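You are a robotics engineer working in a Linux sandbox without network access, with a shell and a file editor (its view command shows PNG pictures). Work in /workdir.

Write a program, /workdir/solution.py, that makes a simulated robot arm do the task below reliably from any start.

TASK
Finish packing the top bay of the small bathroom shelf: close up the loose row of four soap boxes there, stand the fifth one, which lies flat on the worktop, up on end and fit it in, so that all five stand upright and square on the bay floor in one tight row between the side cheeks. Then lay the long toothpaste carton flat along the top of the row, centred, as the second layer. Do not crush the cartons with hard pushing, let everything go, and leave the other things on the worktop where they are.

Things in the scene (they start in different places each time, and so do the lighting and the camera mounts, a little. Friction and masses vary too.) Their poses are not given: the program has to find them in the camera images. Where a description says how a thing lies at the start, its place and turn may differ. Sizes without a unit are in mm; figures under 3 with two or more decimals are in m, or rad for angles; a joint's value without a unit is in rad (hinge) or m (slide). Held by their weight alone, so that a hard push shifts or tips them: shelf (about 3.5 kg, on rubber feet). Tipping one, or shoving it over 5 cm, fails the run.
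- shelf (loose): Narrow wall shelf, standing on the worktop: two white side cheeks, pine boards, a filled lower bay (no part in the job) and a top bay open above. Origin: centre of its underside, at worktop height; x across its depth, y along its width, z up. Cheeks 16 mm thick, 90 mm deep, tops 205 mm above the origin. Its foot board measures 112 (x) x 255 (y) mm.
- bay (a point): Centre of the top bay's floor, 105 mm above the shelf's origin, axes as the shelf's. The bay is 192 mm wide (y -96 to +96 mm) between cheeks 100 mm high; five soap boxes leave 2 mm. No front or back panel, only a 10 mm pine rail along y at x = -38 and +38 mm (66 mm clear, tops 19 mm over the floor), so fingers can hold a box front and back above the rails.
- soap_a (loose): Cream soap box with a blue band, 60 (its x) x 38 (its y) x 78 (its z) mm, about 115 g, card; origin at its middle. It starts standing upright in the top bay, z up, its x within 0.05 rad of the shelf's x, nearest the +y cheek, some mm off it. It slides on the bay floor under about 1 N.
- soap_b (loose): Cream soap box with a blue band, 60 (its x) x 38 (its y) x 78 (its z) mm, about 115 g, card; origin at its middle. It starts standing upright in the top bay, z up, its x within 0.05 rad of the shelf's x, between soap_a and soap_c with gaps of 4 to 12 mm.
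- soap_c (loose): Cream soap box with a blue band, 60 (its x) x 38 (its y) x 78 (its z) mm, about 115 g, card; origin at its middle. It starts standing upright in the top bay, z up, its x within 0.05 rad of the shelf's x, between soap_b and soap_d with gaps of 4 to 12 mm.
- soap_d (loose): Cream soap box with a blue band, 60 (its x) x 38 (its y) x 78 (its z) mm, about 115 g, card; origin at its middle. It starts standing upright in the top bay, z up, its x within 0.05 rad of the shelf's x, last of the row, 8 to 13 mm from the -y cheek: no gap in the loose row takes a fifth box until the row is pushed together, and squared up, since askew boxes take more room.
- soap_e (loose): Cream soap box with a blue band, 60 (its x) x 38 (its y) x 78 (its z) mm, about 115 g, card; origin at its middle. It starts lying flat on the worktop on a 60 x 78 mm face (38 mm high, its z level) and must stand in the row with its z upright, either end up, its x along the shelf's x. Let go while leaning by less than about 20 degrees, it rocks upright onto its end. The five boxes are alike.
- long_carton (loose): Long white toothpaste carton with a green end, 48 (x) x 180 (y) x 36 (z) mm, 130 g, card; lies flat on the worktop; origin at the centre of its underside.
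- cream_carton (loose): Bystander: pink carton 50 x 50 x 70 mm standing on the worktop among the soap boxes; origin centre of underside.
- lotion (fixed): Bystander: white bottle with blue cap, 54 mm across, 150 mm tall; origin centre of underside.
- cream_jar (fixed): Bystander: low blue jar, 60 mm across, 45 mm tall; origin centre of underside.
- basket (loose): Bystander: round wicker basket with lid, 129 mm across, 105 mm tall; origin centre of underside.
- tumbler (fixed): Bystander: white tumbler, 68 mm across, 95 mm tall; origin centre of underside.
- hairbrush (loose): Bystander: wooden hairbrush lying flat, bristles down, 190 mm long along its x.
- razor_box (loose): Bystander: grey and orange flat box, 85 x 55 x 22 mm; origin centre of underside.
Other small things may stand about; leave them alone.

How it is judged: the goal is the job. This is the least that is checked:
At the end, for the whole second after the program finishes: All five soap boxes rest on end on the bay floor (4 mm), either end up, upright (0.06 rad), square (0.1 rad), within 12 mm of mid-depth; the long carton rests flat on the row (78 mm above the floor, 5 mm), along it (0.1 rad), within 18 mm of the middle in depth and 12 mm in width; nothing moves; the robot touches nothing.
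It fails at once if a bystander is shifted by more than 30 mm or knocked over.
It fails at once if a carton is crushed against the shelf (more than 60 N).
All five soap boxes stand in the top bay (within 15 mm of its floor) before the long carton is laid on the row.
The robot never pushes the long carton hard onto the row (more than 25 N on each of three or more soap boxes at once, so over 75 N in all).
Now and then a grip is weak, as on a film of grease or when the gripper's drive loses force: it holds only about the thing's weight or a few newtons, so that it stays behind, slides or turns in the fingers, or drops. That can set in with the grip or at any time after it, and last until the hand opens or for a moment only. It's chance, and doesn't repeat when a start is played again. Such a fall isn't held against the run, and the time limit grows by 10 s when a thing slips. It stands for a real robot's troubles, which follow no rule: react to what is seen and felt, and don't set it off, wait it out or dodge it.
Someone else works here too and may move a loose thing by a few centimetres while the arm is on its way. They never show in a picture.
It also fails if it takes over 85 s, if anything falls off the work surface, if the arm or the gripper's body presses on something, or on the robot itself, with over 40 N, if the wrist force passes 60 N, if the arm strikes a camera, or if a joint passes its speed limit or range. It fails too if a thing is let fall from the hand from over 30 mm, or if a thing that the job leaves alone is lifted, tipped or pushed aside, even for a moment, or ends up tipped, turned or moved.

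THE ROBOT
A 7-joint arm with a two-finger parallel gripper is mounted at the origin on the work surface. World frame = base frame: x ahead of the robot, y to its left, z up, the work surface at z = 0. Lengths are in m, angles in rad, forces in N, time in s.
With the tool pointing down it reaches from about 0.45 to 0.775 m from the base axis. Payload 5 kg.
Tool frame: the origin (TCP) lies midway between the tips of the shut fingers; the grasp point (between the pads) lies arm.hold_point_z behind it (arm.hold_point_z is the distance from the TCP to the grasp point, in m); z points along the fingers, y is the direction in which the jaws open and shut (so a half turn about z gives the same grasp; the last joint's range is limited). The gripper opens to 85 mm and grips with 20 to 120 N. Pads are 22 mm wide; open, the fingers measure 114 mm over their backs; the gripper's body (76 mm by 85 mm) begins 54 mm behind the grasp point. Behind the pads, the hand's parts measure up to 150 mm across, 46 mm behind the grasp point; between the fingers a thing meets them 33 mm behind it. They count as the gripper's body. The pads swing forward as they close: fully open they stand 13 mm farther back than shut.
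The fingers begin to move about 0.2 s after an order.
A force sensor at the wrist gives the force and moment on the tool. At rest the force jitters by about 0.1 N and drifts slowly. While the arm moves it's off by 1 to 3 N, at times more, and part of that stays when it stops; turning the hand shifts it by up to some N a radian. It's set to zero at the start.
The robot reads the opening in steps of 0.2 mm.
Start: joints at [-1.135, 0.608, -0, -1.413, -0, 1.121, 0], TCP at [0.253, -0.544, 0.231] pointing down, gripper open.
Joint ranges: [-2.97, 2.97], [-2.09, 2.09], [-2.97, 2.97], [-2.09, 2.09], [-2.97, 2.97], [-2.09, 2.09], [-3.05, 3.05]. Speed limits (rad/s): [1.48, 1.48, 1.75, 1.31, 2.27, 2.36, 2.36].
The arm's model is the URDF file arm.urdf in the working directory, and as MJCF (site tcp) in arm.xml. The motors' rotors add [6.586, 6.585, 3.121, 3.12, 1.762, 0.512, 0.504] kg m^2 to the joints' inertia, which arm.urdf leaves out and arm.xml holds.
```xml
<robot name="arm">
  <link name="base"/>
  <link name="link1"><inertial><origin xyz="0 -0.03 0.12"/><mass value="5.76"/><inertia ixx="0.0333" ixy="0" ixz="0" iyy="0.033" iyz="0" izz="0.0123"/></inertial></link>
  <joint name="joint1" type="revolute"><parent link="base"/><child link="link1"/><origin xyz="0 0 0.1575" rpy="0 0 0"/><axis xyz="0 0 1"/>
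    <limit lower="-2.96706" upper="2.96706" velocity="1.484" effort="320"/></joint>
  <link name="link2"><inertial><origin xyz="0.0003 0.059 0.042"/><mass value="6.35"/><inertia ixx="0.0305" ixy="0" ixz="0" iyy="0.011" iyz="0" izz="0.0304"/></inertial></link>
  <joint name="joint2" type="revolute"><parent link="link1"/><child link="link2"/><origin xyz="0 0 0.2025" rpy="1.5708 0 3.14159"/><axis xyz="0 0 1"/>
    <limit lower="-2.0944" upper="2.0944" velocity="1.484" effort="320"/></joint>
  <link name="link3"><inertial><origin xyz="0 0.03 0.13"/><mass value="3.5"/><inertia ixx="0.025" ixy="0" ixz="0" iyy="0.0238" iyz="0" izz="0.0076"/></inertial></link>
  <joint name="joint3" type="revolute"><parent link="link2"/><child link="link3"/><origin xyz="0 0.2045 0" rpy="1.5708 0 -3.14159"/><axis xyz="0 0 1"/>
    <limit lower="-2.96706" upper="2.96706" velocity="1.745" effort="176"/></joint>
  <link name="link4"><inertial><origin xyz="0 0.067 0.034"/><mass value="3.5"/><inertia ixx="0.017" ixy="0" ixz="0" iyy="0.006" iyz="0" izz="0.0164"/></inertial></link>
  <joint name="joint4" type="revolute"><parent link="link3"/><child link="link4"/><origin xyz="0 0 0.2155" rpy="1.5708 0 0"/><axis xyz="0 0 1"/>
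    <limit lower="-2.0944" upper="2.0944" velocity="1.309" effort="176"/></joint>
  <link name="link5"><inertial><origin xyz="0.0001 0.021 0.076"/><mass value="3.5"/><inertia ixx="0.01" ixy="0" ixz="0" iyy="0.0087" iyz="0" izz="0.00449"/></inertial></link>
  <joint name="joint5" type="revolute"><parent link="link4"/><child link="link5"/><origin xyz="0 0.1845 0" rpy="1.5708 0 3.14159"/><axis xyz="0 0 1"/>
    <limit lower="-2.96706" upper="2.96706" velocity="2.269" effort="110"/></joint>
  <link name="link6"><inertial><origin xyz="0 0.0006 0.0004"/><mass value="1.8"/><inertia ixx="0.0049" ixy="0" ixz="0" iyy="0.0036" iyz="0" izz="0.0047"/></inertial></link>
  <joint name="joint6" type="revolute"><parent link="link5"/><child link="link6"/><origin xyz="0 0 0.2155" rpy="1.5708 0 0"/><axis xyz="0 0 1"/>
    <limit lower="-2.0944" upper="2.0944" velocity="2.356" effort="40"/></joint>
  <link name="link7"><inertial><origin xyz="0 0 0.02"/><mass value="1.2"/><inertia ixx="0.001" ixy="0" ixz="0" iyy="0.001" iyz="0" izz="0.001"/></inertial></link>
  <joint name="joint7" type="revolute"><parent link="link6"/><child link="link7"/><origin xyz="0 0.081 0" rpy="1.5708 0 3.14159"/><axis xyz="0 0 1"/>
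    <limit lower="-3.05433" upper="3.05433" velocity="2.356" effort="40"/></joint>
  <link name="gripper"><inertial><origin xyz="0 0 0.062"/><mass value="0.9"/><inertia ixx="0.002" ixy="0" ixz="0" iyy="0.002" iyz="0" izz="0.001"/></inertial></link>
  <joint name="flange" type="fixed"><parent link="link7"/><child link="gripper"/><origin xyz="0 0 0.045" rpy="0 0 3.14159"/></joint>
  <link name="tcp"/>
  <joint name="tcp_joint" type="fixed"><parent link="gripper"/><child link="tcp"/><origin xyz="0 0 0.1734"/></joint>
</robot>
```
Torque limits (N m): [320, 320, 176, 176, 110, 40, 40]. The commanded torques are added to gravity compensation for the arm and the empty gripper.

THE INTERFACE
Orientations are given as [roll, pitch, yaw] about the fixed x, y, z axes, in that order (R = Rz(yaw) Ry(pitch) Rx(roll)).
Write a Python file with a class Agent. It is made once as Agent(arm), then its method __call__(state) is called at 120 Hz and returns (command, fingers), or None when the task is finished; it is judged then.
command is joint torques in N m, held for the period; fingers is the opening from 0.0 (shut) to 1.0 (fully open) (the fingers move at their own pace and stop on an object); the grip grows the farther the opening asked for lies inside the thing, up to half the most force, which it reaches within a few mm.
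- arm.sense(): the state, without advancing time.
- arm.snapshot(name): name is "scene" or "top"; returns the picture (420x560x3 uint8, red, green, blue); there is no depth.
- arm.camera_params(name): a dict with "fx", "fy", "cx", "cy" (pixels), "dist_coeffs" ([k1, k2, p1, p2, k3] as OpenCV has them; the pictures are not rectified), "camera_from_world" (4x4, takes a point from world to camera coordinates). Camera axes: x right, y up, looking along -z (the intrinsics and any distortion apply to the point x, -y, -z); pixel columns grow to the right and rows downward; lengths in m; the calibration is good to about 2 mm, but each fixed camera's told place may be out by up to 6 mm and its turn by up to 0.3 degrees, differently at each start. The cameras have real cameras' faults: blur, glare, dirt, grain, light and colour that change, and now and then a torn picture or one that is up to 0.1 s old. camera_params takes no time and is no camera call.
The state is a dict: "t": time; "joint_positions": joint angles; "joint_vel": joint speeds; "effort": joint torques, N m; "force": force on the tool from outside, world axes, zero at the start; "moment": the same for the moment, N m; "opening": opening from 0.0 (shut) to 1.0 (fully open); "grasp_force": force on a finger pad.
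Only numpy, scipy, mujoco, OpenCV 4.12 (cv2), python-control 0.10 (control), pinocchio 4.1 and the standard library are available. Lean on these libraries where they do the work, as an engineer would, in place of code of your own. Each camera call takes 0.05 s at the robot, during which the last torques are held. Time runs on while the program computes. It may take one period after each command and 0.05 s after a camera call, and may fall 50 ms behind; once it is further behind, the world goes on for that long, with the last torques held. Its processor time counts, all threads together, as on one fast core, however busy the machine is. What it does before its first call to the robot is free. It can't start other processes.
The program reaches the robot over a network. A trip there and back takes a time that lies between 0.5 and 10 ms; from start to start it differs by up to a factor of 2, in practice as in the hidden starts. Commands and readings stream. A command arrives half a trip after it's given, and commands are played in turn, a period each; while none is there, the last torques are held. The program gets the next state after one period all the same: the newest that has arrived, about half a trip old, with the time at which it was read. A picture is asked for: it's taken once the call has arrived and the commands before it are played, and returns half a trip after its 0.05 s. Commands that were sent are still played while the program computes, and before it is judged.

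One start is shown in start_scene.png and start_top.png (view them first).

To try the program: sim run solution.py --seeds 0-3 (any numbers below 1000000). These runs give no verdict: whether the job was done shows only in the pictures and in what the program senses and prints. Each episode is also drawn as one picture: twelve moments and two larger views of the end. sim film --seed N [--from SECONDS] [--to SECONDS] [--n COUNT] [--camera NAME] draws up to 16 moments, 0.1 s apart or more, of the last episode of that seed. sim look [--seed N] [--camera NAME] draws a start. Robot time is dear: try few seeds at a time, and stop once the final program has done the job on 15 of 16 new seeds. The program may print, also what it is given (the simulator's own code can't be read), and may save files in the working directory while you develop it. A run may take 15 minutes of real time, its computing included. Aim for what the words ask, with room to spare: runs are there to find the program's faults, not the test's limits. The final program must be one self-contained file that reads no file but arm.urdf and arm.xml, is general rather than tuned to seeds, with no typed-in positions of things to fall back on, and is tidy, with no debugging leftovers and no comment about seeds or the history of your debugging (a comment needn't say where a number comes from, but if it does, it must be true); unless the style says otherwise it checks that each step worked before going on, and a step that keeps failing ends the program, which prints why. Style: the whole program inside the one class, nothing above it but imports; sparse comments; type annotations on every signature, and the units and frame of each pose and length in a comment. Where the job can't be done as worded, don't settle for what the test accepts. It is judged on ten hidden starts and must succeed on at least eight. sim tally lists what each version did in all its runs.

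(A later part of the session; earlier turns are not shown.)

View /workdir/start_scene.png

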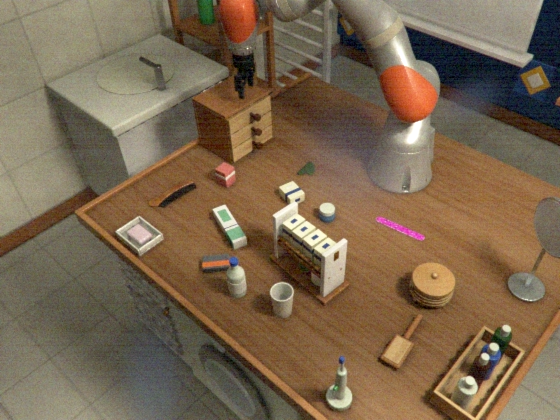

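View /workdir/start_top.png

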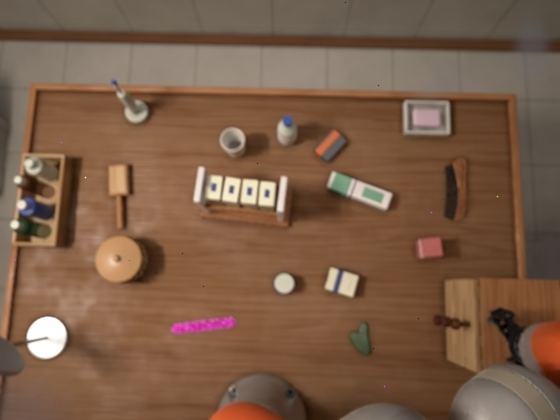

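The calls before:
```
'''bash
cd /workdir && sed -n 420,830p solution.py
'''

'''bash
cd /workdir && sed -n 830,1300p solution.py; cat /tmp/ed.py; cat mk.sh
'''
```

```text
    # ---------------------------------------------------------------- planning

    def _downward(self, frame: pin.SE3) -> pin.SE3:
        """Hand pose at frame's origin, pointing down, with the jaws along frame's x."""
        jaw = frame.rotation[:, 0]
        return self._handier(pin.SE3(np.c_[np.cross(jaw, -self.Z), jaw, -self.Z], frame.translation))

    def _handier(self, hand: pin.SE3) -> pin.SE3:
        """Of a hand pose and its half turn about the fingers, the one nearer the present pose."""
        options = [hand, hand * self._pose(yaw=np.pi)]
        return options[int(np.argmin([self._effort(option) for option in options]))]

    def _carrying(self, goal: pin.SE3, in_hand: pin.SE3) -> pin.SE3:
        """Hand pose that puts the thing at in_hand (hand frame) on goal, either way round."""
        options = [goal * self._pose(yaw=yaw) * in_hand.inverse() for yaw in (0.0, np.pi)]
        return options[int(np.argmin([self._effort(option) for option in options]))]

    def _effort(self, hand: pin.SE3) -> float:
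        q = self._posture(hand)
        return np.inf if q is None else abs(q[6] - self.q[6]) + 2 * max(abs(q[6]) - 2.3, 0.0)

    def _plan_stand_up(self) -> tuple[pin.SE3, pin.SE3, float, float]:
        """The hand's poses at the pick and on the row, the box's width and the pads' gap (m)."""
        box, hand = self.soap, self._hand(self.q)
        level = int(abs(box.rotation[2, 0]) > 0.7)  # the box's axis between the jaws
        width, thickness = self.SOAP[level], self.SOAP[1 - level]
        stand = self.shelf * self._pose(y=self.PERCH, z=self.ROW_TOP + self.SOAP[2] / 2)
        options = []
        for end, slant in product((1, -1), (1.3, 1.15)):  # slant: rad, of the hand to the box's z
            up = end * box.rotation[:, 2]  # world; the end that will be on top
            if up[2] < -0.2:
                continue
            jaw = self._footprint(box * self._pose(yaw=level * np.pi / 2)).rotation[:, 0]
            jaw = jaw * np.copysign(1, jaw @ np.cross(up, self.Z))
            tilt = np.arccos(up[2])  # rad, of the box from upright
            frame = pin.SE3(np.c_[jaw, np.cross(self.Z, jaw), self.Z], box.translation)
            frame = frame * self._turn(-tilt * self.X)  # the box's middle, z up its length
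            local = (self._pose(y=0.015 - thickness / 2, z=0.022)  # in that frame
                     * self._turn((min(tilt, slant) + np.pi) * self.X) * self._pose(yaw=np.pi / 2))
            cost, gap = self._choose_gap(frame * local, width, [(self.carton, self.CARTON)])
            for flip, side, skew in product((0.0, np.pi), (0.0, np.pi), (0.0, -0.55, 0.55)):
                grasp, place = (base * local * self._pose(yaw=flip)
                                for base in (frame, stand * self._pose(yaw=side + skew)))
                legs = self._route(self.q, [
                    *self._way(hand, grasp), self._at_height(grasp, self.CLEAR + 0.09),
                    self._at_height(place, self.CLEAR + 0.09), self._shift(place, -0.02 * self.Z)])
                if legs is not None:
                    path = np.vstack([leg[0] for leg in legs])  # rad
                    travel = np.abs(np.diff(path, axis=0)).max(1).sum()
                    room = min((self.model.upperPositionLimit - np.abs(path)).min(),
                               -path[:, 3].max() - 0.45)  # rad, to a joint's end or a straight arm
                    penalty = 30 * max(0.15 - room, 0) + 3 * (1.3 - slant) + 4 * abs(skew)
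                    options.append((cost + 0.5 * travel + penalty, grasp, place, width, gap))
        if not options:
            raise RuntimeError("there is no way to stand the box up within reach")
        return options[int(np.argmin([option[0] for option in options]))][1:]

    def _plan_carton_grasp(self) -> tuple[pin.SE3, float]:
        """The hand's pose at the pick and the pads' gap to the carton (m)."""
        options = []
        for offset, depth in product(np.arange(-0.04, 0.041, 0.01), (0.010, 0.002)):
            # m, carton y from the middle and z below its top
            point = self.carton * self._pose(y=offset, z=self.CARTON[2] / 2 - depth)
            grasp = self._downward(self._at_height(self._footprint(point), point.translation[2]))
            grasp = grasp * self._turn(self.Y * np.arcsin(self.carton.rotation[:, 2]
                                                         @ -grasp.rotation[:, 0]))
            if self._posture(grasp) is not None:
                cost, gap = self._choose_gap(grasp, self.CARTON[0], [])
                options.append((cost + 60 * abs(offset) + 1.5 * (depth < 0.005), grasp, gap))
        if not options:
            raise RuntimeError("the carton is out of reach")
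        return options[int(np.argmin([option[0] for option in options]))][1:]

    def _choose_gap(self, grasp: pin.SE3, width: float, others: list) -> tuple[float, float]:
        """Least crowding at grasp, and the gap (m) between each pad and the thing that gives it."""
        options = []
        for gap, penalty in ((0.011, 0.0), (0.007, 1.5)):
            points = self._hand_points(width + 2 * gap) @ grasp.rotation.T + grasp.translation
            options.append((self._crowding(points, others) + penalty, gap))
        return min(options)

    @staticmethod
    def _hand_points(opening: float) -> np.ndarray:
        """Points (m, hand frame) on the outside of the hand and wrist, with a little to spare."""
        back = opening / 2 + 0.017  # m, hand y
        fingers = [(x, side * y, z) for x, side in product((-0.015, 0.0, 0.015), (-1, 1))
                   for y, z in ((back - 0.008, 0.014), (back, 0.012), (back + 0.004, 0.0),
                                (back + 0.006, -0.015), (back + 0.013, -0.03),
                                (back + 0.022, -0.042), (back + 0.02, -0.06))]
        angles = np.linspace(0, 2 * np.pi, 14, endpoint=False)
        rings = [np.c_[r * np.cos(angles), r * np.sin(angles), np.full(len(angles), -z)]
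                 for r, z in ((0.048, 0.05), (0.05, 0.075), (0.05, 0.1), (0.05, 0.125),
                              (0.06, 0.15), (0.065, 0.18), (0.08, 0.22), (0.09, 0.27))]
        return np.vstack([fingers, *rings])

    def _crowding(self, points: np.ndarray, others: list) -> float:
        """How many of points (m, world) may lie inside something.

        others: (pose, size in m) of things to avoid besides the shelf and the mapped clutter.
        """
        inside = np.minimum(*(self._sample(mask, matrix, points) for mask, matrix in self.clutter))
        inside = inside * (points[:, 2] < self.CLEAR - 0.04)
        shelf = (self.shelf * self._pose(z=self.CHEEK_TOP / 2), np.array([0.12, 0.26, 0.215]))
        for pose, size in [shelf, *others]:
            local = (points - pose.translation) @ pose.rotation
            inside = inside + 2 * np.all(np.abs(local) < size / 2 + 0.005, axis=1)
        return float(inside.sum())

    # ---------------------------------------------------------------- motion

    def _hand(self, q: np.ndarray) -> pin.SE3:
        pin.framesForwardKinematics(self.model, self.data, q)
        return self.data.oMf[self.tcp] * pin.SE3(np.eye(3), -self.hold_z * self.Z)

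    def _solve(self, hand: pin.SE3, q: np.ndarray, iterations: int = 8) -> np.ndarray | None:
        """Joint angles near q that reach hand, or None."""
        goal = hand * pin.SE3(np.eye(3), self.hold_z * self.Z)
        q = q.copy()
        for _ in range(iterations):
            pin.framesForwardKinematics(self.model, self.data, q)
            error = pin.log6(self.data.oMf[self.tcp].actInv(goal)).vector
            if np.abs(error).max() < 1e-7:
                inside = np.abs(q) < self.model.upperPositionLimit - 0.025
                return q if inside.all() else None
            jacobian = pin.computeFrameJacobian(self.model, self.data, q, self.tcp)
            step = np.linalg.lstsq(jacobian[:, self.FREE_JOINTS], error, rcond=1e-4)[0]
            q[self.FREE_JOINTS] += step * min(1.0, 0.5 / np.abs(step).max())
        return None

    def _posture(self, hand: pin.SE3) -> np.ndarray | None:
        """Joint angles that reach hand, found from an elbow-up posture that faces it."""
        q = np.array([np.arctan2(*hand.translation[1::-1]), 0.8, 0.0, -1.5, 0.0, 0.85, 0.0])
        jaw = self._hand(q).rotation.T @ hand.rotation[:, 1]
        q[6] = np.arctan2(-jaw[0], jaw[1])
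        q = self._solve(hand, q, 25)
        return q if q is not None and q[5] > 0 and q[3] < 0 else None

    def _route(self, q: np.ndarray, stops: list) -> list | None:
        """Joint paths and lengths (m) of the legs through stops, which arc about the base."""
        legs = []
        for stop in stops:
            start = self._hand(q)
            bearings = [np.arctan2(*pose.translation[1::-1]) for pose in (start, stop)]  # rad
            swing = bearings[1] - bearings[0]
            end = self._pose(yaw=-swing) * stop
            shift = end.translation - start.translation  # m, world
            spin = pin.log3(end.rotation @ start.rotation.T)  # rad, world
            length = np.hypot(np.linalg.norm(shift), swing * np.linalg.norm(end.translation[:2]))
            path = [q]
            for s in np.linspace(0, 1, 5 + int(length / 0.04 + np.linalg.norm(spin) / 0.15))[1:]:
                hand = pin.SE3(pin.exp3(s * spin) @ start.rotation, start.translation + s * shift)
                q = self._solve(self._pose(yaw=s * swing) * hand, q)
                if q is None or q[5] < 0.15:
                    return None
                path.append(q)
            legs.append((np.array(path), length))
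        return legs

    def _torque(self, q: np.ndarray, speed: np.ndarray | None = None,
                acceleration: np.ndarray | float = 0.0) -> np.ndarray:
        """Computed-torque PID to the reference q; the readings lag the command by about 12 ms."""
        speed = np.zeros(7) if speed is None else speed
        lag, band = 0.012, 20.0  # s, rad/s
        self.q = q
        error = (q - lag * speed - self.state["joint_positions"]).clip(-0.03, 0.03)
        rate_error = speed - lag * acceleration - self.state["joint_vel"]
        self.integral = (self.integral + error * self.DT).clip(-0.002, 0.002)
        feedback = band ** 2 * (error + 5 * self.integral) + 1.6 * band * rate_error
        torque = pin.rnea(self.model, self.data, q, speed, acceleration + feedback)
        return (torque + self.DRAG * speed).clip(-self.model.effortLimit / 2,
                                                 self.model.effortLimit / 2)

    def _wait(self, seconds: float) -> Generator:
        for _ in range(round(seconds / self.DT)):
            yield self._torque(self.q)

    def _settle(self) -> Generator:
        yield from self._wait(0.12)
        self.tare = np.mean(list(self.forces)[-8:], axis=0)

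    def _idle(self) -> Generator:
        """Leaves the arm still under a steady torque, so that the program may look or think."""
        yield from self._wait(0.2 if self.held else 0.1)
        torques = []
        for _ in range(10):
            torques.append(self._torque(self.q))
            yield torques[-1]
        yield np.mean(torques, axis=0) if self.held else np.zeros(7)

    @staticmethod
    def _profile(spline: CubicSpline, u: float) -> np.ndarray:
        """Joint offsets and their two derivatives at the share u of a minimum-jerk leg."""
        u = min(max(u, 0.0), 1.0)
        s, ds = u ** 3 * (10 - 15 * u + 6 * u * u), 30 * (u * (1 - u)) ** 2
        tangent = spline(s, 1)
        return np.array([spline(s), tangent * ds,
                         tangent * 60 * u * (1 - u) * (1 - 2 * u) + spline(s, 2) * ds * ds])

    def _move(self, stops: list) -> Generator:
        """Moves through stops on minimum-jerk legs that overlap at the corners."""
        legs = self._route(self.q, stops)
        if legs is None:
            raise RuntimeError("the path is out of reach")
        timed, end, last = [], 0.0, 0.0
        for path, length in legs:
            spline = CubicSpline(np.linspace(0, 1, len(path)), path - path[0])
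            profiles = [self._profile(spline, u) for u in np.linspace(0, 1, 21)]
            _, speed, acceleration = np.abs(profiles).max(0)
            duration = max((speed / (0.7 * self.model.velocityLimit)).max(),
                           np.sqrt(acceleration.max() / 6.0), np.sqrt(5.8 * length / 1.8),
                           1.875 * length / (0.5 if self.held else 1.0), 0.15)
            begin = end - 0.3 * min(duration, last)
            timed.append((spline, begin, duration))
            end, last = begin + duration, duration
        origin, t, pace = self.q, 0.0, 1.0
        while t < end and pace > 0:
            slowing = -3.0 if self.held is not None and (pace < 1 or not self._holding()) else 0.0
            pace += slowing * self.DT
            t += pace * self.DT
            moved, speed, acceleration = sum(
                self._profile(spline, (t - begin) / duration) / [[1], [duration], [duration ** 2]]
                for spline, begin, duration in timed)
            yield self._torque(origin + moved, speed * pace,
                               acceleration * pace ** 2 + speed * slowing)
        self._check_hold()

    def _safe_height(self) -> float:
        """World z (m) of the grasp point at which the hand and its load clear everything."""
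        if self.held is None:
            box_top = 0.0 if self.packed else self.soap.translation[2] + 0.06  # m, world z
            return max(self.CLEAR, box_top) + 0.03
        return self.CLEAR + (0.07 if self.held["model"] is self.soap_model else 0.04)

    def _rise(self) -> Generator:
        hand = self._hand(self.q)
        yield from self._move([self._at_height(hand, max(hand.translation[2],
                                                         self._safe_height() + 0.01))])

    def _way(self, hand: pin.SE3, goal: pin.SE3) -> list:
        """Stops from hand to goal: up, across (over everything, unless it is near) and down."""
        height = max(hand.translation[2], goal.translation[2])  # m, world z
        if self._moved(hand, goal, 0.06, 0.5):
            height = max(height, self._safe_height())
        stops = [self._at_height(goal, height)]
        if hand.translation[2] < height - 0.002:
            stops.insert(0, self._at_height(hand, height))
        if goal.translation[2] < height - 0.002:
            stops.append(goal)
        return stops

    def _travel(self, goal: pin.SE3) -> Generator:
        yield from self._move(self._way(self._hand(self.q), goal))

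    def _felt(self) -> np.ndarray:
        return (self.forces[-1] + self.forces[-2]) / 2 - self.tare  # N, world

    def _yield_to_force(self, give: tuple, velocity: np.ndarray | float = 0.0) -> Generator:
        """One period at velocity (m/s, world), backing away from forces along the axes in give."""
        velocity = velocity + np.zeros(3)
        for axis in give:
            force = self._felt() @ axis
            velocity += axis * np.clip(0.0012 * (force - np.clip(force, -1.2, 1.2)), -0.015, 0.015)
        q = self._solve(self._shift(self._hand(self.q), velocity * self.DT), self.q)
        if q is None:
            raise RuntimeError("the arm is at the end of its reach")
        yield self._torque(q, (q - self.q) / self.DT)

    def _slide(self, direction: np.ndarray, distance: float, speed: float, limit: float,
               creep: float = 0.0, give: tuple = ()) -> Generator:
        """Moves along direction (world) until the opposing force passes limit (N).

        The last creep of distance (both m) is covered slowly. Returns whether it met something
        and how far (m) it went.
        """
        start = self._hand(self.q).translation @ direction  # m
        gone, rate = 0.0, 0.0
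        while gone < distance - 1e-5:
            if -self._felt() @ direction > limit:
                actual = self._hand(np.asarray(self.state["joint_positions"])).translation
                back = (actual @ direction - start - gone) * direction  # m, world
                q = self._solve(self._shift(self._hand(self.q), back), self.q)
                yield self._torque(self.q if q is None else q)
                return True, actual @ direction - start
            left = distance - gone
            rate = min(speed, rate + 0.4 * self.DT, np.sqrt(0.5 * left), left / self.DT,
                       np.sqrt(0.012 ** 2 + 0.5 * max(left - creep, 0.0)) if creep else speed)
            gone += rate * self.DT
            yield from self._yield_to_force(give, rate * direction)
        return False, gone

    # ---------------------------------------------------------------- geometry and models

    @staticmethod
    def _pose(x: float = 0.0, y: float = 0.0, z: float = 0.0, yaw: float = 0.0) -> pin.SE3:
        # m and rad, in the frame of the pose that this one is multiplied onto
        return pin.SE3(pin.rpy.rpyToMatrix(0.0, 0.0, yaw), np.array([x, y, z], float))

    @staticmethod
    def _turn(vector: np.ndarray) -> pin.SE3:
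        # vector: rotation vector, rad
        return pin.SE3(pin.exp3(np.asarray(vector, float)), np.zeros(3))

    @staticmethod
    def _shift(pose: pin.SE3, by: np.ndarray) -> pin.SE3:
        # by: m, world
        return pin.SE3(pose.rotation, pose.translation + by)

    def _at_height(self, pose: pin.SE3, z: float) -> pin.SE3:
        # z: m, world
        return self._shift(pose, (z - pose.translation[2]) * self.Z)

    def _footprint(self, pose: pin.SE3) -> pin.SE3:
        """Level frame on the worktop under pose, turned with pose's x, or its y if x points up."""
        axis = pose.rotation[:, int(abs(pose.rotation[2, 0]) > 0.7)]
        return self._pose(*pose.translation[:2], 0.0, np.arctan2(axis[1], axis[0]))

    def _yaw(self, pose: pin.SE3) -> float:
        return pin.rpy.matrixToRpy(self._footprint(pose).rotation)[2]  # rad, world

    def _rest(self, box: pin.SE3) -> pin.SE3:
        """The way in which a soap box at about this pose rests, in its footprint's frame."""
        rotation = self._footprint(box).actInv(box).rotation.round()
        return pin.SE3(rotation, self.Z * (np.abs(rotation[2]) @ self.SOAP) / 2)

    @staticmethod
    def _moved(old: pin.SE3, new: pin.SE3, shift: float = 0.008, turn: float = 0.12) -> bool:
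        # shift: m, world x and y; turn: rad
        return bool(np.linalg.norm((new.translation - old.translation)[:2]) > shift
                    or np.linalg.norm(pin.log3(new.rotation @ old.rotation.T)) > turn)

    @staticmethod
    def _block(centre: tuple, size: tuple | np.ndarray, paint: str,
               faces: range | tuple = range(6)) -> list:
        """Faces (+x, -x, +y, -y, +z, -z) of a block as (corners, normal, paint); m, body frame."""
        quads = []
        for face in faces:
            n, u, v = np.roll(np.eye(3), -(face // 2), axis=0) * (-1) ** face
            corners = np.array([n + u + v, n + u - v, n - u - v, n - u + v])
            quads.append((np.add(centre, corners * size / 2), n, paint))
        return quads

    def _build_models(self) -> None:
        # m, each in its body's frame; print is listed after the faces that it lies on
        block = self._block
        self.soap_model = (block((0, 0, 0), self.SOAP, "cream")
                           + block((0, 0, 0.011), (0.0608, 0.0388, 0.012), "blue", range(4))
                           + block((0, 0, 0), (0.020, 0.012, 0.0796), "blue", (4, 5)))
        self.carton_model = (block((0, 0, 0), self.CARTON, "white")
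                             + block((0, 0.055, 0), (0.048, 0.049, 0.036), "green", (0, 1, 4, 5))
                             + block((0, 0.018, 0), (0.048, 0.003, 0.036), "blue", (0, 1, 4, 5))
                             + block((0, -0.040, 0), (0.029, 0.059, 0.036), "green", (4,)))
        self.cheek_model = block((0, 0, 0.175), (0.090, 0.016, 0.060), "white")
        self.shelf_hull = block((0, 0, self.CHEEK_TOP / 2), (0.094, 0.228, self.CHEEK_TOP), "white")
        self.carton_rest = self._pose(z=self.CARTON[2] / 2)
        turns = (self.X * np.pi / 2, self.Y * np.pi / 2, self.X * 0.0, self.X * np.pi)
        self.soap_rests = [self._rest(self._turn(turn)) for turn in turns]

    def _shelf_parts(self, shelf: pin.SE3, row: np.ndarray) -> list:
        # row: m, shelf x and y of each box
        cheeks = [(self.cheek_model, shelf * self._pose(y=s * (self.HALF_BAY + 0.008)))
                  for s in (-1, 1)]
        middle = self.FLOOR + self.SOAP[2] / 2
        return cheeks + [(self.soap_model, shelf * self._pose(x, y, middle)) for x, y in row]

    # ---------------------------------------------------------------- vision

    def _read_cameras(self) -> None:
        self.cams = {}
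        for name in self.CAMERAS:
            p = self.arm.camera_params(name)
            k = np.array([[p["fx"], 0, p["cx"]], [0, p["fy"], p["cy"]], [0, 0, 1]])
            extrinsic = np.asarray(p["camera_from_world"], float)
            self.cams[name] = {
                "K": k, "dist": np.asarray(p["dist_coeffs"], float), "blur": self.BLUR[name],
                "P": k @ np.diag([1, -1, -1]) @ extrinsic[:3],  # world (m) to pixels
                "eye": np.linalg.inv(extrinsic)[:3, 3]}  # m, world
        # Covariance of each camera's shift (m) and turn about its eye (rad), world axes.
        self.doubt = np.diag(np.tile([0.003] * 3 + [0.0025] * 3, 2) ** 2)

    def _calibrate(self, seen: dict, truth: np.ndarray | None = None) -> np.ndarray:
        """Kalman update of the cameras' poses from one point of known height (m, world).

        seen: where both cameras put it, or where one does and truth says where it is.
        Returns the shift (m, world) that this gives the point in the scene camera.
        """
        drift = dict.fromkeys(self.CAMERAS, np.zeros((2, 6)))
        for name, point in seen.items():
            ray = point - self.cams[name]["eye"]
            drift[name] = np.c_[np.eye(2), -ray[:2] / ray[2]] @ np.c_[np.eye(3), -pin.skew(ray)]
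        if truth is None:
            h, miss = np.c_[drift["top"], -drift["scene"]], (seen["scene"] - seen["top"])[:2]
        else:
            h, miss = np.c_[drift["top"], drift["scene"]], (truth - point)[:2]
        inverse = np.linalg.inv(h @ self.doubt @ h.T + 0.001 ** 2 * np.eye(2))
        if miss @ inverse @ miss > 16:
            return np.zeros(3)
        gain = self.doubt @ h.T @ inverse
        self.doubt = self.doubt - gain @ h @ self.doubt
        for cam, (shift, turn) in zip(self.cams.values(), (gain @ miss).reshape(2, 2, 3)):
            rotation = pin.exp3(turn)
            motion = pin.SE3(rotation, cam["eye"] + shift - rotation @ cam["eye"])
            cam["P"], cam["eye"] = cam["P"] @ motion.inverse().homogeneous, cam["eye"] + shift
        return np.r_[drift["scene"] @ (gain @ miss)[6:], 0.0]

    def _look(self) -> Generator:
        yield from self._idle()
        for name, cam in self.cams.items():
            frames = [self.arm.snapshot(name) for _ in range(3)]
            self._develop(cam, frames, self.q)

    @staticmethod
```

```text
    @staticmethod
    def _project(matrix: np.ndarray, points: np.ndarray) -> np.ndarray:
        # points: m, world; returns pixels
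        h = points @ matrix[:, :3].T + matrix[:, 3]
        return h[..., :2] / h[..., 2:]

    def _sample(self, image: np.ndarray, matrix: np.ndarray, points: np.ndarray) -> np.ndarray:
        # points: m, world
        pixels = (self._project(matrix, points) + 0.5).astype(int)
        return image[pixels[..., 1].clip(0, image.shape[0] - 1),
                     pixels[..., 0].clip(0, image.shape[1] - 1)]

    def _develop(self, cam: dict, frames: list, q: np.ndarray) -> None:
        """Merges frames into one picture, its paint features and the mask of the arm."""
        frames = [f.astype(np.float32) for f in frames]
        level = np.mean([f[::4, ::4].mean() for f in frames])
        a, b, c = (f * np.float32(level / max(f[::4, ::4].mean(), 1.0)) for f in frames)
        median = np.maximum(np.minimum(a, b), np.minimum(np.maximum(a, b), c))
        image = cam["image"] = cv2.undistort(median, cam["K"], cam["dist"])

        wood = np.median(self._sample(image, cam["P"], self.GROUND), axis=0)
        logs = cv2.log(cv2.GaussianBlur(image, (0, 0), 0.6) + np.float32(0.08 * wood.mean() + 1))
        logs -= np.median(self._sample(logs, cam["P"], self.GROUND), axis=0)
        cam["paint"] = cv2.transform(logs, np.array([[1 / 3] * 3, [-1, 0, 1], [-1, 1, 0]]))

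        hand = self._hand(q)
        joints = [self.data.oMi[j].translation for j in (1, 2, 4, 6)]
        flange, palm = (hand.act(-self.Z * d) for d in (0.15, 0.07))  # m, world
        limbs = [(*joints[0:2], 0.10), (*joints[1:3], 0.09), (*joints[2:4], 0.08),
                 (joints[3], flange, 0.055), (flange, palm, 0.042)]
        for joint, half, radius in ((4, 0.055, 0.08), (6, 0.025, 0.075)):
            limbs.append((*(self.data.oMi[joint].act(s * half * self.Z) for s in (-1, 1)), radius))
        for side in (-self.Y, self.Y):
            knuckle = hand.act(0.05 * side - 0.046 * self.Z)
            limbs += [(palm, knuckle, 0.02), (knuckle, hand.act(0.045 * side), 0.013)]
        cam["arm"] = np.zeros(image.shape[:2], np.uint8)
        for start, end, radius in limbs:
            ends = self._project(cam["P"], np.array([start, end])).round().astype(int).tolist()
            distance = np.linalg.norm((start + end) / 2 - cam["eye"])
            cv2.line(cam["arm"], *ends, 1, int(2 * radius * cam["K"][0, 0] / distance))
        if self.held is not None:
            cam["arm"] |= self._outline(cam, self.held["model"], hand * self.held["pose"], 5)

    def _outline(self, cam: dict, model: list, pose: pin.SE3, grow: int) -> np.ndarray:
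        """Mask of a thing in the picture, made grow pixels wider."""
        corners = np.vstack([quad[0] for quad in model]) @ pose.rotation.T + pose.translation
        mask = np.zeros(cam["image"].shape[:2], np.uint8)
        hull = cv2.convexHull(self._project(cam["P"], corners).round().astype(np.int32))
        return cv2.dilate(cv2.fillConvexPoly(mask, hull, 1), np.ones((grow, grow), np.uint8))

    def _shelf_mask(self, cam: dict) -> np.ndarray:
        return self._outline(cam, self.shelf_hull, self.shelf, 1)

    def _hidden(self, cam: dict, behind_shelf: bool) -> np.ndarray:
        return (cam["arm"] | self._shelf_mask(cam) if behind_shelf else cam["arm"]) > 0

    def _shown(self, cam: dict, model: list, pose: pin.SE3, share: float = 0.85) -> bool:
        outline = self._outline(cam, model, pose, 3) > 0
        return bool(self._hidden(cam, pose.translation[2] < self.FLOOR)[outline].mean() < 1 - share)

    def _map_clutter(self) -> None:
        """Keeps, for each camera, how unlike bare worktop each pixel is (0 to 1)."""
        self.clutter = []
        for name, cam in self.cams.items():
            paint = cv2.GaussianBlur(cam["paint"], (0, 0), 0.8)
            around = cv2.medianBlur(np.uint8((paint * 60 + 128).clip(0, 255)), 71)
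            odd = paint - (np.float32(around) - 127.5) / 60
            odd[..., 0] = np.maximum(odd[..., 0], 0)
            odd = np.linalg.norm(odd * (0.5, 1.0, 1.6), axis=2)
            grain = max(0.12, 1.5 * np.median(self._sample(odd, cam["P"], self.GROUND)))
            unknown = (cam["image"][..., 1] > 240) | (cam["arm"] > 0)
            mask = np.maximum((odd / grain - 1).clip(0, 1), 0.35 * unknown)
            if name == "top":
                for model, pose in ((self.soap_model, self.soap), (self.carton_model, self.carton)):
                    mask[self._outline(cam, model, pose, 7) > 0] = 0.0
            self.clutter.append((cv2.dilate(mask, np.ones((3, 3), np.uint8)), cam["P"]))

    def _faces(self, parts: list, matrix: np.ndarray, eye: np.ndarray) -> list:
        """Faces that look at the eye, far ones first, as (pixels, paint, normal in the world)."""
        distance = [np.linalg.norm((pose.translation - eye)[:2]) for _, pose in parts]
        faces = []
        for i in np.argsort(distance)[::-1]:
            quads, pose = parts[i]
            corners = np.array([q[0] for q in quads]) @ pose.rotation.T + pose.translation
            normals = np.array([q[1] for q in quads]) @ pose.rotation.T
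            facing = np.einsum("ij,ij->i", eye - corners[:, 0], normals) > 0
            pixels = self._project(matrix, corners)
            faces += [(pixels[k], quads[k][2], normals[k]) for k in np.flatnonzero(facing)]
        return faces

    @staticmethod
    def _paint_faces(faces: list, colours: list, corner: np.ndarray, size: np.ndarray,
                     blur: float) -> np.ndarray:
        """Draws faces on black into the window at corner, of size, blurred by blur (all pixels)."""
        fine = 4
        canvas = np.zeros((size[1] * fine, size[0] * fine, len(colours[0])), np.float32)
        for (pixels, _, _), colour in zip(faces, colours):
            points = (((pixels - corner + 0.5) * fine - 0.5) * 16).round().astype(np.int32)
            cv2.fillConvexPoly(canvas, points, tuple(map(float, colour)), shift=4)
        canvas = cv2.resize(canvas, size.tolist(), interpolation=cv2.INTER_AREA)
        return cv2.GaussianBlur(canvas, (0, 0), blur)

    def _telling(self, parts: list, faces: list) -> list:
        """The faces to match: only the tops of the shelf and of what is packed in it."""
        model, pose = parts[0]
        whole = len(parts) == 1 and (model is self.soap_model or pose.translation[2] < self.FLOOR)
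        return [face for face in faces if whole or face[2][2] > 0.5]

    def _search(self, parts: list, centre: np.ndarray, radius: float, yaws: np.ndarray,
                behind_shelf: bool, cameras: tuple = CAMERAS, count: int = 1) -> list:
        """The count best distinct (score, placement) of parts turned by yaws and slid level.

        centre: m, world, z at about the height of the faces to match; radius: m.
        """
        cell = 0.004 if radius > 0.1 else 0.003  # m
        n = int(radius / cell)
        weight = np.float32([0.6, 1.0, 1.2])
        views = []
        for cam in (self.cams[name] for name in cameras):
            visible = ~self._hidden(cam, behind_shelf)
            views.append((cam, cam["paint"] * weight * visible[..., None], np.float32(visible)))
        peaks = []
        for yaw in yaws:
            frame = self._pose(centre[0], centre[1], 0.0, yaw)
            placed = [(model, frame * pose) for model, pose in parts]
            plane = np.vstack([np.c_[frame.rotation[:, :2] * cell, centre], self.Z])
            total, support = 0.0, 0.0
            for cam, paint, visible in views:
                homography = cam["P"] @ plane
                faces = self._faces(placed, np.linalg.solve(homography, cam["P"]), cam["eye"])
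                pixels = np.vstack([f[0] for f in self._telling(parts, faces)])
                corner = np.floor(pixels.min(0) - 0.008 / cell).astype(int)
                size = np.ceil(pixels.max(0) + 0.008 / cell).astype(int) - corner + 1
                colours = [np.add(self.PAINT[p], (0.55 * (up[2] - 1), 0, 0)) * weight
                           for _, p, up in faces]
                template = self._paint_faces(faces, colours, corner, size, 0.8)
                warp = homography @ np.c_[np.eye(3, 2), np.r_[corner - n, 1]]
                flat, shown = (cv2.warpPerspective(a, warp, (size + 2 * n).tolist(),
                                                   flags=cv2.INTER_LINEAR | cv2.WARP_INVERSE_MAP)
                               for a in (paint, visible))
                share = cv2.blur(shown, size.tolist(), anchor=(0, 0))[:2 * n + 1, :2 * n + 1]
                match = cv2.matchTemplate(flat, template, cv2.TM_CCOEFF_NORMED)
                total = total + np.nan_to_num(match).clip(-1, 1) * share ** 2
                support = support + share ** 2
            scores = total / np.maximum(support, 0.3)
            for _ in range(count):
                _, score, _, at = cv2.minMaxLoc(scores)
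                peaks.append((score, frame * self._pose((at[0] - n) * cell, (at[1] - n) * cell)))
                cv2.circle(scores, at, int(0.04 / cell), -1.0, -1)
        best = []
        for i in np.argsort([-peak[0] for peak in peaks]):
            if len(best) < count and all(self._moved(peaks[i][1], b[1], 0.04, np.inf) for b in best):
                best.append(peaks[i])
        return best

    def _print_match(self, model: list, pose: pin.SE3) -> float:
        """How well the thing's print shows near pose, in the first camera that can tell."""
        for name in ("scene", "top"):
            match = self._print_in_view(model, self._refine(model, pose, (name,)), self.cams[name])
            if match is not None:
                return match
        return 0.0

    def _print_in_view(self, model: list, pose: pin.SE3, cam: dict) -> float | None:
        """Correlation of the picture with the thing's print at pose; None if that is hidden."""
        faces = self._faces([(model, pose)], cam["P"], cam["eye"])
        corner, size, window = self._window(faces, cam)
        if size.min() < 8:
            return None
        plain = self.PAINT[model[0][2]]
        ink, shade, solid = (self._paint_faces(faces, colours, corner, size, cam["blur"])
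                             for colours in ([np.subtract(self.PAINT[f[1]], plain) for f in faces],
                                             [f[2] for f in faces], [(1,)] * len(faces)))
        use = (solid > 0.95) & ~self._hidden(cam, pose.translation[2] < self.FLOOR)[window]
        if np.sum(ink[use] ** 2) <= 0.3 * np.sum(ink ** 2):
            return None
        both = np.c_[ink[use], cam["paint"][window][use]]
        both = both - shade[use] @ np.linalg.lstsq(shade[use], both, rcond=1e-3)[0]
        return float(np.corrcoef(both[:, :3].ravel(), both[:, 3:].ravel())[0, 1])

    @staticmethod
    def _window(faces: list, cam: dict) -> tuple[np.ndarray, np.ndarray, tuple]:
        """Corner, size (pixels) and slices of the part of the picture around faces."""
        pixels = np.vstack([face[0] for face in faces])
        corner = np.maximum(np.floor(pixels.min(0)).astype(int) - 7, 0)
        end = np.minimum(np.ceil(pixels.max(0)).astype(int) + 8, cam["arm"].shape[::-1])
        return corner, end - corner, np.s_[corner[1]:end[1], corner[0]:end[0]]

    def _fit(self, build: Callable[[np.ndarray], list], steps: list, cameras: tuple,
             behind_shelf: bool) -> np.ndarray:
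        """Parameters of build at which its drawn parts best match the pictures.

        steps: for each parameter, the change (m or rad) that moves the parts by about 1.5 mm.
        """
        steps = np.array(steps)
        params = np.zeros(len(steps))
        hidden = {name: self._hidden(self.cams[name], behind_shelf) for name in cameras}
        for _ in range(6):
            normal, gradient = 0.1 * np.eye(len(steps)), np.zeros(len(steps))
            for name in cameras:
                jacobian, residual = self._linearise(build, params, steps, self.cams[name],
                                                     hidden[name])
                normal += jacobian.T @ jacobian
                gradient += jacobian.T @ residual
            change = np.linalg.solve(normal, gradient).clip(-2.5, 2.5)
            params += change * steps
            if np.abs(change).max() < 0.15:
                break
        return params

    def _linearise(self, build: Callable[[np.ndarray], list], params: np.ndarray,
                   steps: np.ndarray, cam: dict,
                   hidden: np.ndarray) -> tuple[np.ndarray, np.ndarray]:
        """Weighted Jacobian and residual of one picture, with each face's colour fitted freely."""
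        parts = build(params)
        faces = self._faces(parts, cam["P"], cam["eye"])
        telling = self._telling(parts, faces)
        corner, size, window = self._window(telling, cam)
        nothing = np.zeros((0, len(steps))), np.zeros(0)
        if size.min() < 8:
            return nothing
        near = self._paint_faces(telling, [(1,)] * len(telling), corner, size, 0.5) > 0.3
        use = (cv2.dilate(np.uint8(near), np.ones((7, 7), np.uint8)) > 0) & ~hidden[window]
        if use.sum() < 100:
            return nothing

        def key(face: tuple) -> tuple:
            return face[1], *face[2].round(0)

        def draw(shown: list, palette: dict) -> np.ndarray:
            colours = [np.r_[palette.get(key(f), (0, 0, 0)), 1] for f in shown]
            return self._paint_faces(shown, colours, corner, size, cam["blur"])

        def over_ground(layer: np.ndarray) -> np.ndarray:
            return np.float32(layer[..., :3] + (1 - layer[..., 3:]) * ground)

        # The ground behind the parts is continued inward from just outside them.
        keys = sorted({key(f) for f in faces})
        layers = [draw(faces, dict(zip(keys[i:i + 3], np.eye(3)))) for i in range(0, len(keys), 3)]
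        picture, free = (cam["image"][window] / 255.0) ** 1.6, 1 - layers[0][..., 3:]
        outside = np.float32((free[..., 0] > 0.99) & ~hidden[window])
        ground = (cv2.GaussianBlur(picture * outside[..., None], (0, 0), 2.5)
                  / (cv2.GaussianBlur(outside, (0, 0), 2.5)[..., None] + 1e-6))
        cover = np.hstack([layer[use][:, :3] for layer in layers])[:, :len(keys)]
        seen = picture[use]
        colours = np.linalg.solve(cover.T @ cover + 0.01 * np.eye(len(keys)),
                                  cover.T @ (seen - (free * ground)[use]))
        palette = dict(zip(keys, colours))
        drawn = over_ground(draw(faces, palette))

        # Two further terms take up a wrong blur and the swelling of overexposed faces.
        slope = np.hypot(cv2.Sobel(drawn, -1, 1, 0), cv2.Sobel(drawn, -1, 0, 1))
        columns = [over_ground(draw(self._faces(build(params + s), cam["P"], cam["eye"]), palette))
                   - drawn for s in np.diag(steps)] + [cv2.Laplacian(drawn, -1), slope]
        full = np.c_[np.stack([c[use].ravel() for c in columns], 1), np.kron(cover, np.eye(3))]
        residual = (seen - drawn[use]).ravel()
        spread = 1.5 * np.median(np.abs(residual)) + 1e-4
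        weight = 1 / np.sqrt(spread ** 2 + (residual / 3) ** 2)
        full, residual = full * weight[:, None], residual * weight
        jacobian, rest = full[:, :len(steps)], full[:, len(steps):]
        taken = np.linalg.solve(rest.T @ rest + 1e-6 * np.eye(rest.shape[1]), rest.T @ jacobian)
        return jacobian - rest @ taken, residual

    def _fit_shelf(self, shelf: pin.SE3, row: np.ndarray, cameras: tuple,
                   loose: bool = True) -> tuple[pin.SE3, np.ndarray]:
        """Fits the row (m, shelf x and y of each box) and, if loose, the shelf itself."""
        def unpack(p: np.ndarray) -> tuple[pin.SE3, np.ndarray]:
            x, y, yaw = p[:3] * loose
            across = np.r_[0, 0, 0, p[len(row) + 3:]]  # only boxes that were held leave mid-depth
            return shelf * self._pose(x, y, 0.0, yaw), row + np.c_[across, p[3:len(row) + 3] - y]

        def build(p: np.ndarray) -> list:
            return self._shelf_parts(*unpack(p))

        steps = [0.0015, 0.0015, 0.015] + [0.0015] * (2 * len(row) - 3)
        return unpack(self._fit(build, steps, cameras, False))

    def _find_shelf(self) -> list:
        """Finds the shelf anywhere in reach; returns its pose as each camera has it."""
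        parts = self._shelf_parts(self._pose(), self.row)
        top = self.Z * (self.ROW_TOP + 0.01)  # m, shelf frame
        score, guess = self._search(parts, top + 0.55 * self.X, 0.36, np.arange(-0.9, 0.91, 0.1),
                                    False)[0]
        if score < self.SEEN:
            raise RuntimeError("the shelf is not to be seen")
        yaws = self._yaw(guess) + np.arange(-0.06, 0.061, 0.03)
        views = [self._search(parts, guess.act(top), 0.018, yaws, False, (name,))[0][1]
                 for name in self.CAMERAS]
        return [self._fit_shelf(view, self.row, (name,))[0]
                for view, name in zip(views, self.CAMERAS)]

    def _settle_shelf(self, views: list) -> None:
        """Fits the shelf and the row to both cameras, from between their views (poses)."""
        self.shelf, self.row = self._fit_shelf(pin.SE3.Interpolate(*views, 0.5), self.row,
                                               self.CAMERAS)
        if not self._shelf_in_place():
            raise RuntimeError("the boxes are not seen in the shelf")

    def _find_mark(self, low: float, high: float) -> float | None:
        """Shelf y (m), between low and high, of the blue mark on top of a seated box."""
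        ys = np.arange(low, high, 0.001)
        # m, box x and y: nine points on the mark, then six on the cream around it
        pattern = np.array([*product((-0.004, 0.0, 0.004), (-0.003, 0.0, 0.003), (self.ROW_TOP,)),
                            *product((-0.02, 0.02), (-0.008, 0.0, 0.008), (self.ROW_TOP,))])
        points = (pattern + ys[:, None, None] * self.Y) @ self.shelf.rotation.T
        cam = self.cams["scene"]
        light = self._sample(cam["paint"][..., 0], cam["P"], points + self.shelf.translation)
        contrast = np.median(light[:, 9:], axis=1) - light[:, :9].mean(1)
        return float(ys[contrast.argmax()]) if contrast.max() > 0.18 else None

    def _shelf_in_place(self) -> bool:
        return sum(self._find_mark(y - 0.003, y + 0.003) is not None for y in self.row[:, 1]) >= 2

    def _slot_filled(self) -> bool:
        if not self.row_closed or self._find_mark(self.SLOT - 0.004, self.SLOT + 0.003) is None:
            return False
        _, row = self._fit_shelf(self.shelf, np.vstack([self.row, (0.0, self.SLOT)]), ("scene",),
                                 False)
        return bool(np.all(np.abs(row[4] - (0.0, self.SLOT)) < (0.006, 0.007)))

    def _box_on_shelf(self) -> pin.SE3:
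        """Pose of the fifth box where it has come to rest on the row, a cheek or a rail."""
        poses = [self._pose(y=self.SLOT, z=self.FLOOR + lift) * rest  # shelf frame
                 for lift in np.arange(0.012, 0.075, 0.007) for rest in self.soap_rests[2:]]
        corners = np.array([(0, 1, 1), (0, 1, -1), (0, -1, -1), (0, -1, 1)]) * self.SOAP / 2
        rim = np.linspace(corners, np.roll(corners, 1, axis=0), 20).reshape(-1, 3)  # m, box frame
        bounds = (-self.HALF_BAY - 0.016, -self.HALF_BAY, self.row[3, 1] - 0.019, self.HALF_BAY)
        levels = np.array([0.0, self.CHEEK_TOP, self.FLOOR, self.ROW_TOP, self.CHEEK_TOP])
        for tilt, y in product(np.arange(0, 2 * np.pi, np.pi / 14), np.arange(-0.11, 0.11, 0.005)):
            turn = self._turn(tilt * self.X)
            points = rim @ turn.rotation.T
            z = np.max(levels[np.searchsorted(bounds, points[:, 1] + y)] - points[:, 2])
            poses.append(self._pose(y=y, z=z) * turn)
        scores = [self._print_in_view(self.soap_model, self.shelf * pose, self.cams["scene"]) or 0.0
                  for pose in poses]

        def build(p: np.ndarray) -> list:
            return [(self.soap_model, self.shelf * self._shift(guess, p[:3]) * self._turn(p[3:]))]

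        found, best = None, self.PRINTED + 0.15
        for guess in (poses[i] for i in np.argsort(scores)[-4:]):
            pose = build(self._fit(build, [0.0015] * 3 + [0.04] * 3, self.CAMERAS, False))[0][1]
            printed = self._print_in_view(self.soap_model, pose, self.cams["scene"]) or 0.0
            if printed > best and pose.translation[2] > self.FLOOR + self.SOAP[2] / 2 + 0.005:
                found, best = pose, printed
        if found is None:
            raise RuntimeError("the soap box is not to be seen")
        return found

    def _carton_on_shelf(self, pitches: tuple, radius: float) -> pin.SE3 | None:
        """Pose of the carton if it lies on the row, flat or propped on a cheek.

        pitches: rad, the slopes to try; radius: m, around the shelf's middle.
        """
        def rest(pitch: float) -> pin.SE3:
            # frame of the carton's footprint
            height = self.ROW_TOP + (self.CARTON[2] + self.CARTON[1] * abs(pitch)) / 2
            return self._pose(z=height) * self._turn(pitch * self.X)

        def build(p: np.ndarray) -> list:
            pose = frame * self._pose(p[0], p[1], 0.0, p[2]) * rest(pitch + p[3:].sum())
            return [(self.carton_model, pose)]

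        turns = np.arange(-0.4, 0.41, 0.08)
        yaws = self._yaw(self.shelf) + np.r_[turns, turns + np.pi]
        found, best = None, self.PRINTED + 0.1
        for pitch in pitches:
            centre = self.shelf.translation + rest(pitch).translation  # m, world
            _, frame = self._search([(self.carton_model, rest(pitch))], centre, radius, yaws, False)[0]
            steps = [0.0015, 0.0015, 0.02] + [0.03] * (pitch != 0)
            pose = build(self._fit(build, steps, self.CAMERAS, False))[0][1]
            printed = self._print_match(self.carton_model, pose) + 0.05 * (pitch == 0)
            if printed > best:
                found, best = pose, printed
        return found

    def _locate(self, name: str, model: list, rests: list, near: pin.SE3 | None = None) -> pin.SE3:
        """Pose of a thing on the worktop, near a former pose or else anywhere in reach.

        rests: the poses in which it may lie, in the frame of its footprint.
        """
        candidates = []
        for rest in rests:
            parts, z = [(model, rest)], rest.translation[2]  # m, world
            if near is None:
                centre, radius, yaws = (0.5, -0.1), 0.42, np.arange(0, 2 * np.pi, np.pi / 16)
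            else:
                centre, radius = near.translation[:2], 0.075
                yaws = self._yaw(near) + np.arange(-0.6, 0.61, 0.15)
            matches = self._search(parts, np.r_[centre, z], radius, yaws, z < self.FLOOR, count=3)
            guesses = [frame for score, frame in matches
                       if score > self.SEEN and 0.3 < np.linalg.norm(frame.translation) < 0.85]
            if near is not None and all(self._moved(near, g * rest) for g in guesses):
                guesses.append(self._footprint(near))
            turns = np.array([-0.08, 0.0, 0.08])
            for guess in guesses:
                yaws = self._yaw(guess) + (np.r_[turns, turns + np.pi] if near is None else turns)
                score, frame = self._search(parts, np.r_[guess.translation[:2], z], 0.016, yaws,
                                            z < self.FLOOR)[0]
                candidates.append((score, frame * rest))
        least = self.PRINTED - 0.12 * (len(rests) == 1)  # fewer look-alikes in one known attitude
        return self._refine(model, self._verify(name, model, candidates, least), self.CAMERAS)

    def _follow(self, name: str, model: list, last: pin.SE3) -> pin.SE3:
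        """Pose of a thing near its last one, which stands if the arm and the shelf hide it."""
        if last.translation[2] > self.FLOOR and self._still_there(model, last):
            return last
        try:
            return self._locate(name, model, [self._footprint(last).actInv(last)], last)
        except RuntimeError:
            if any(self._shown(cam, model, last, 0.6) for cam in self.cams.values()):
                raise
            return last

    def _verify(self, name: str, model: list, candidates: list, least: float) -> pin.SE3:
        """Of the candidates (score, pose), the pose whose look and print agree best."""
        found, best = None, 0.0
        for i in np.argsort([-candidate[0] for candidate in candidates]):
            score, pose = candidates[i]
            if score + 1.0 > max(best, self.SEEN + 1.0):
                printed = self._print_match(model, pose)
                if printed > least and score + printed > best:
                    found, best = pose, score + printed
        if found is None:
            raise RuntimeError(f"the {name} is not to be seen")
        return found

    def _refine(self, model: list, pose: pin.SE3, cameras: tuple) -> pin.SE3:
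        """Pose slid and turned at its own height to fit the pictures."""
        frame = self._footprint(pose)
        rest = frame.actInv(pose)  # footprint's frame

        def build(p: np.ndarray) -> list:
            return [(model, frame * self._pose(p[0], p[1], 0.0, p[2]) * rest)]

        on_worktop = pose.translation[2] < self.FLOOR
        return build(self._fit(build, [0.0015, 0.0015, 0.03], cameras, on_worktop))[0][1]
s=open('/workdir/solution.py').read()
def rep(a,b):
    global s
    assert s.count(a)>=1,a
    s=s.replace(a,b)
def cut(a,b,new):
    global s
    i=s.index(a);j=s.index(b,i);s=s[:i]+new+s[j:]
def save(): open('/workdir/solution.py','w').write(s)
cat solution.py dbg_tail.py > dbg.py
```

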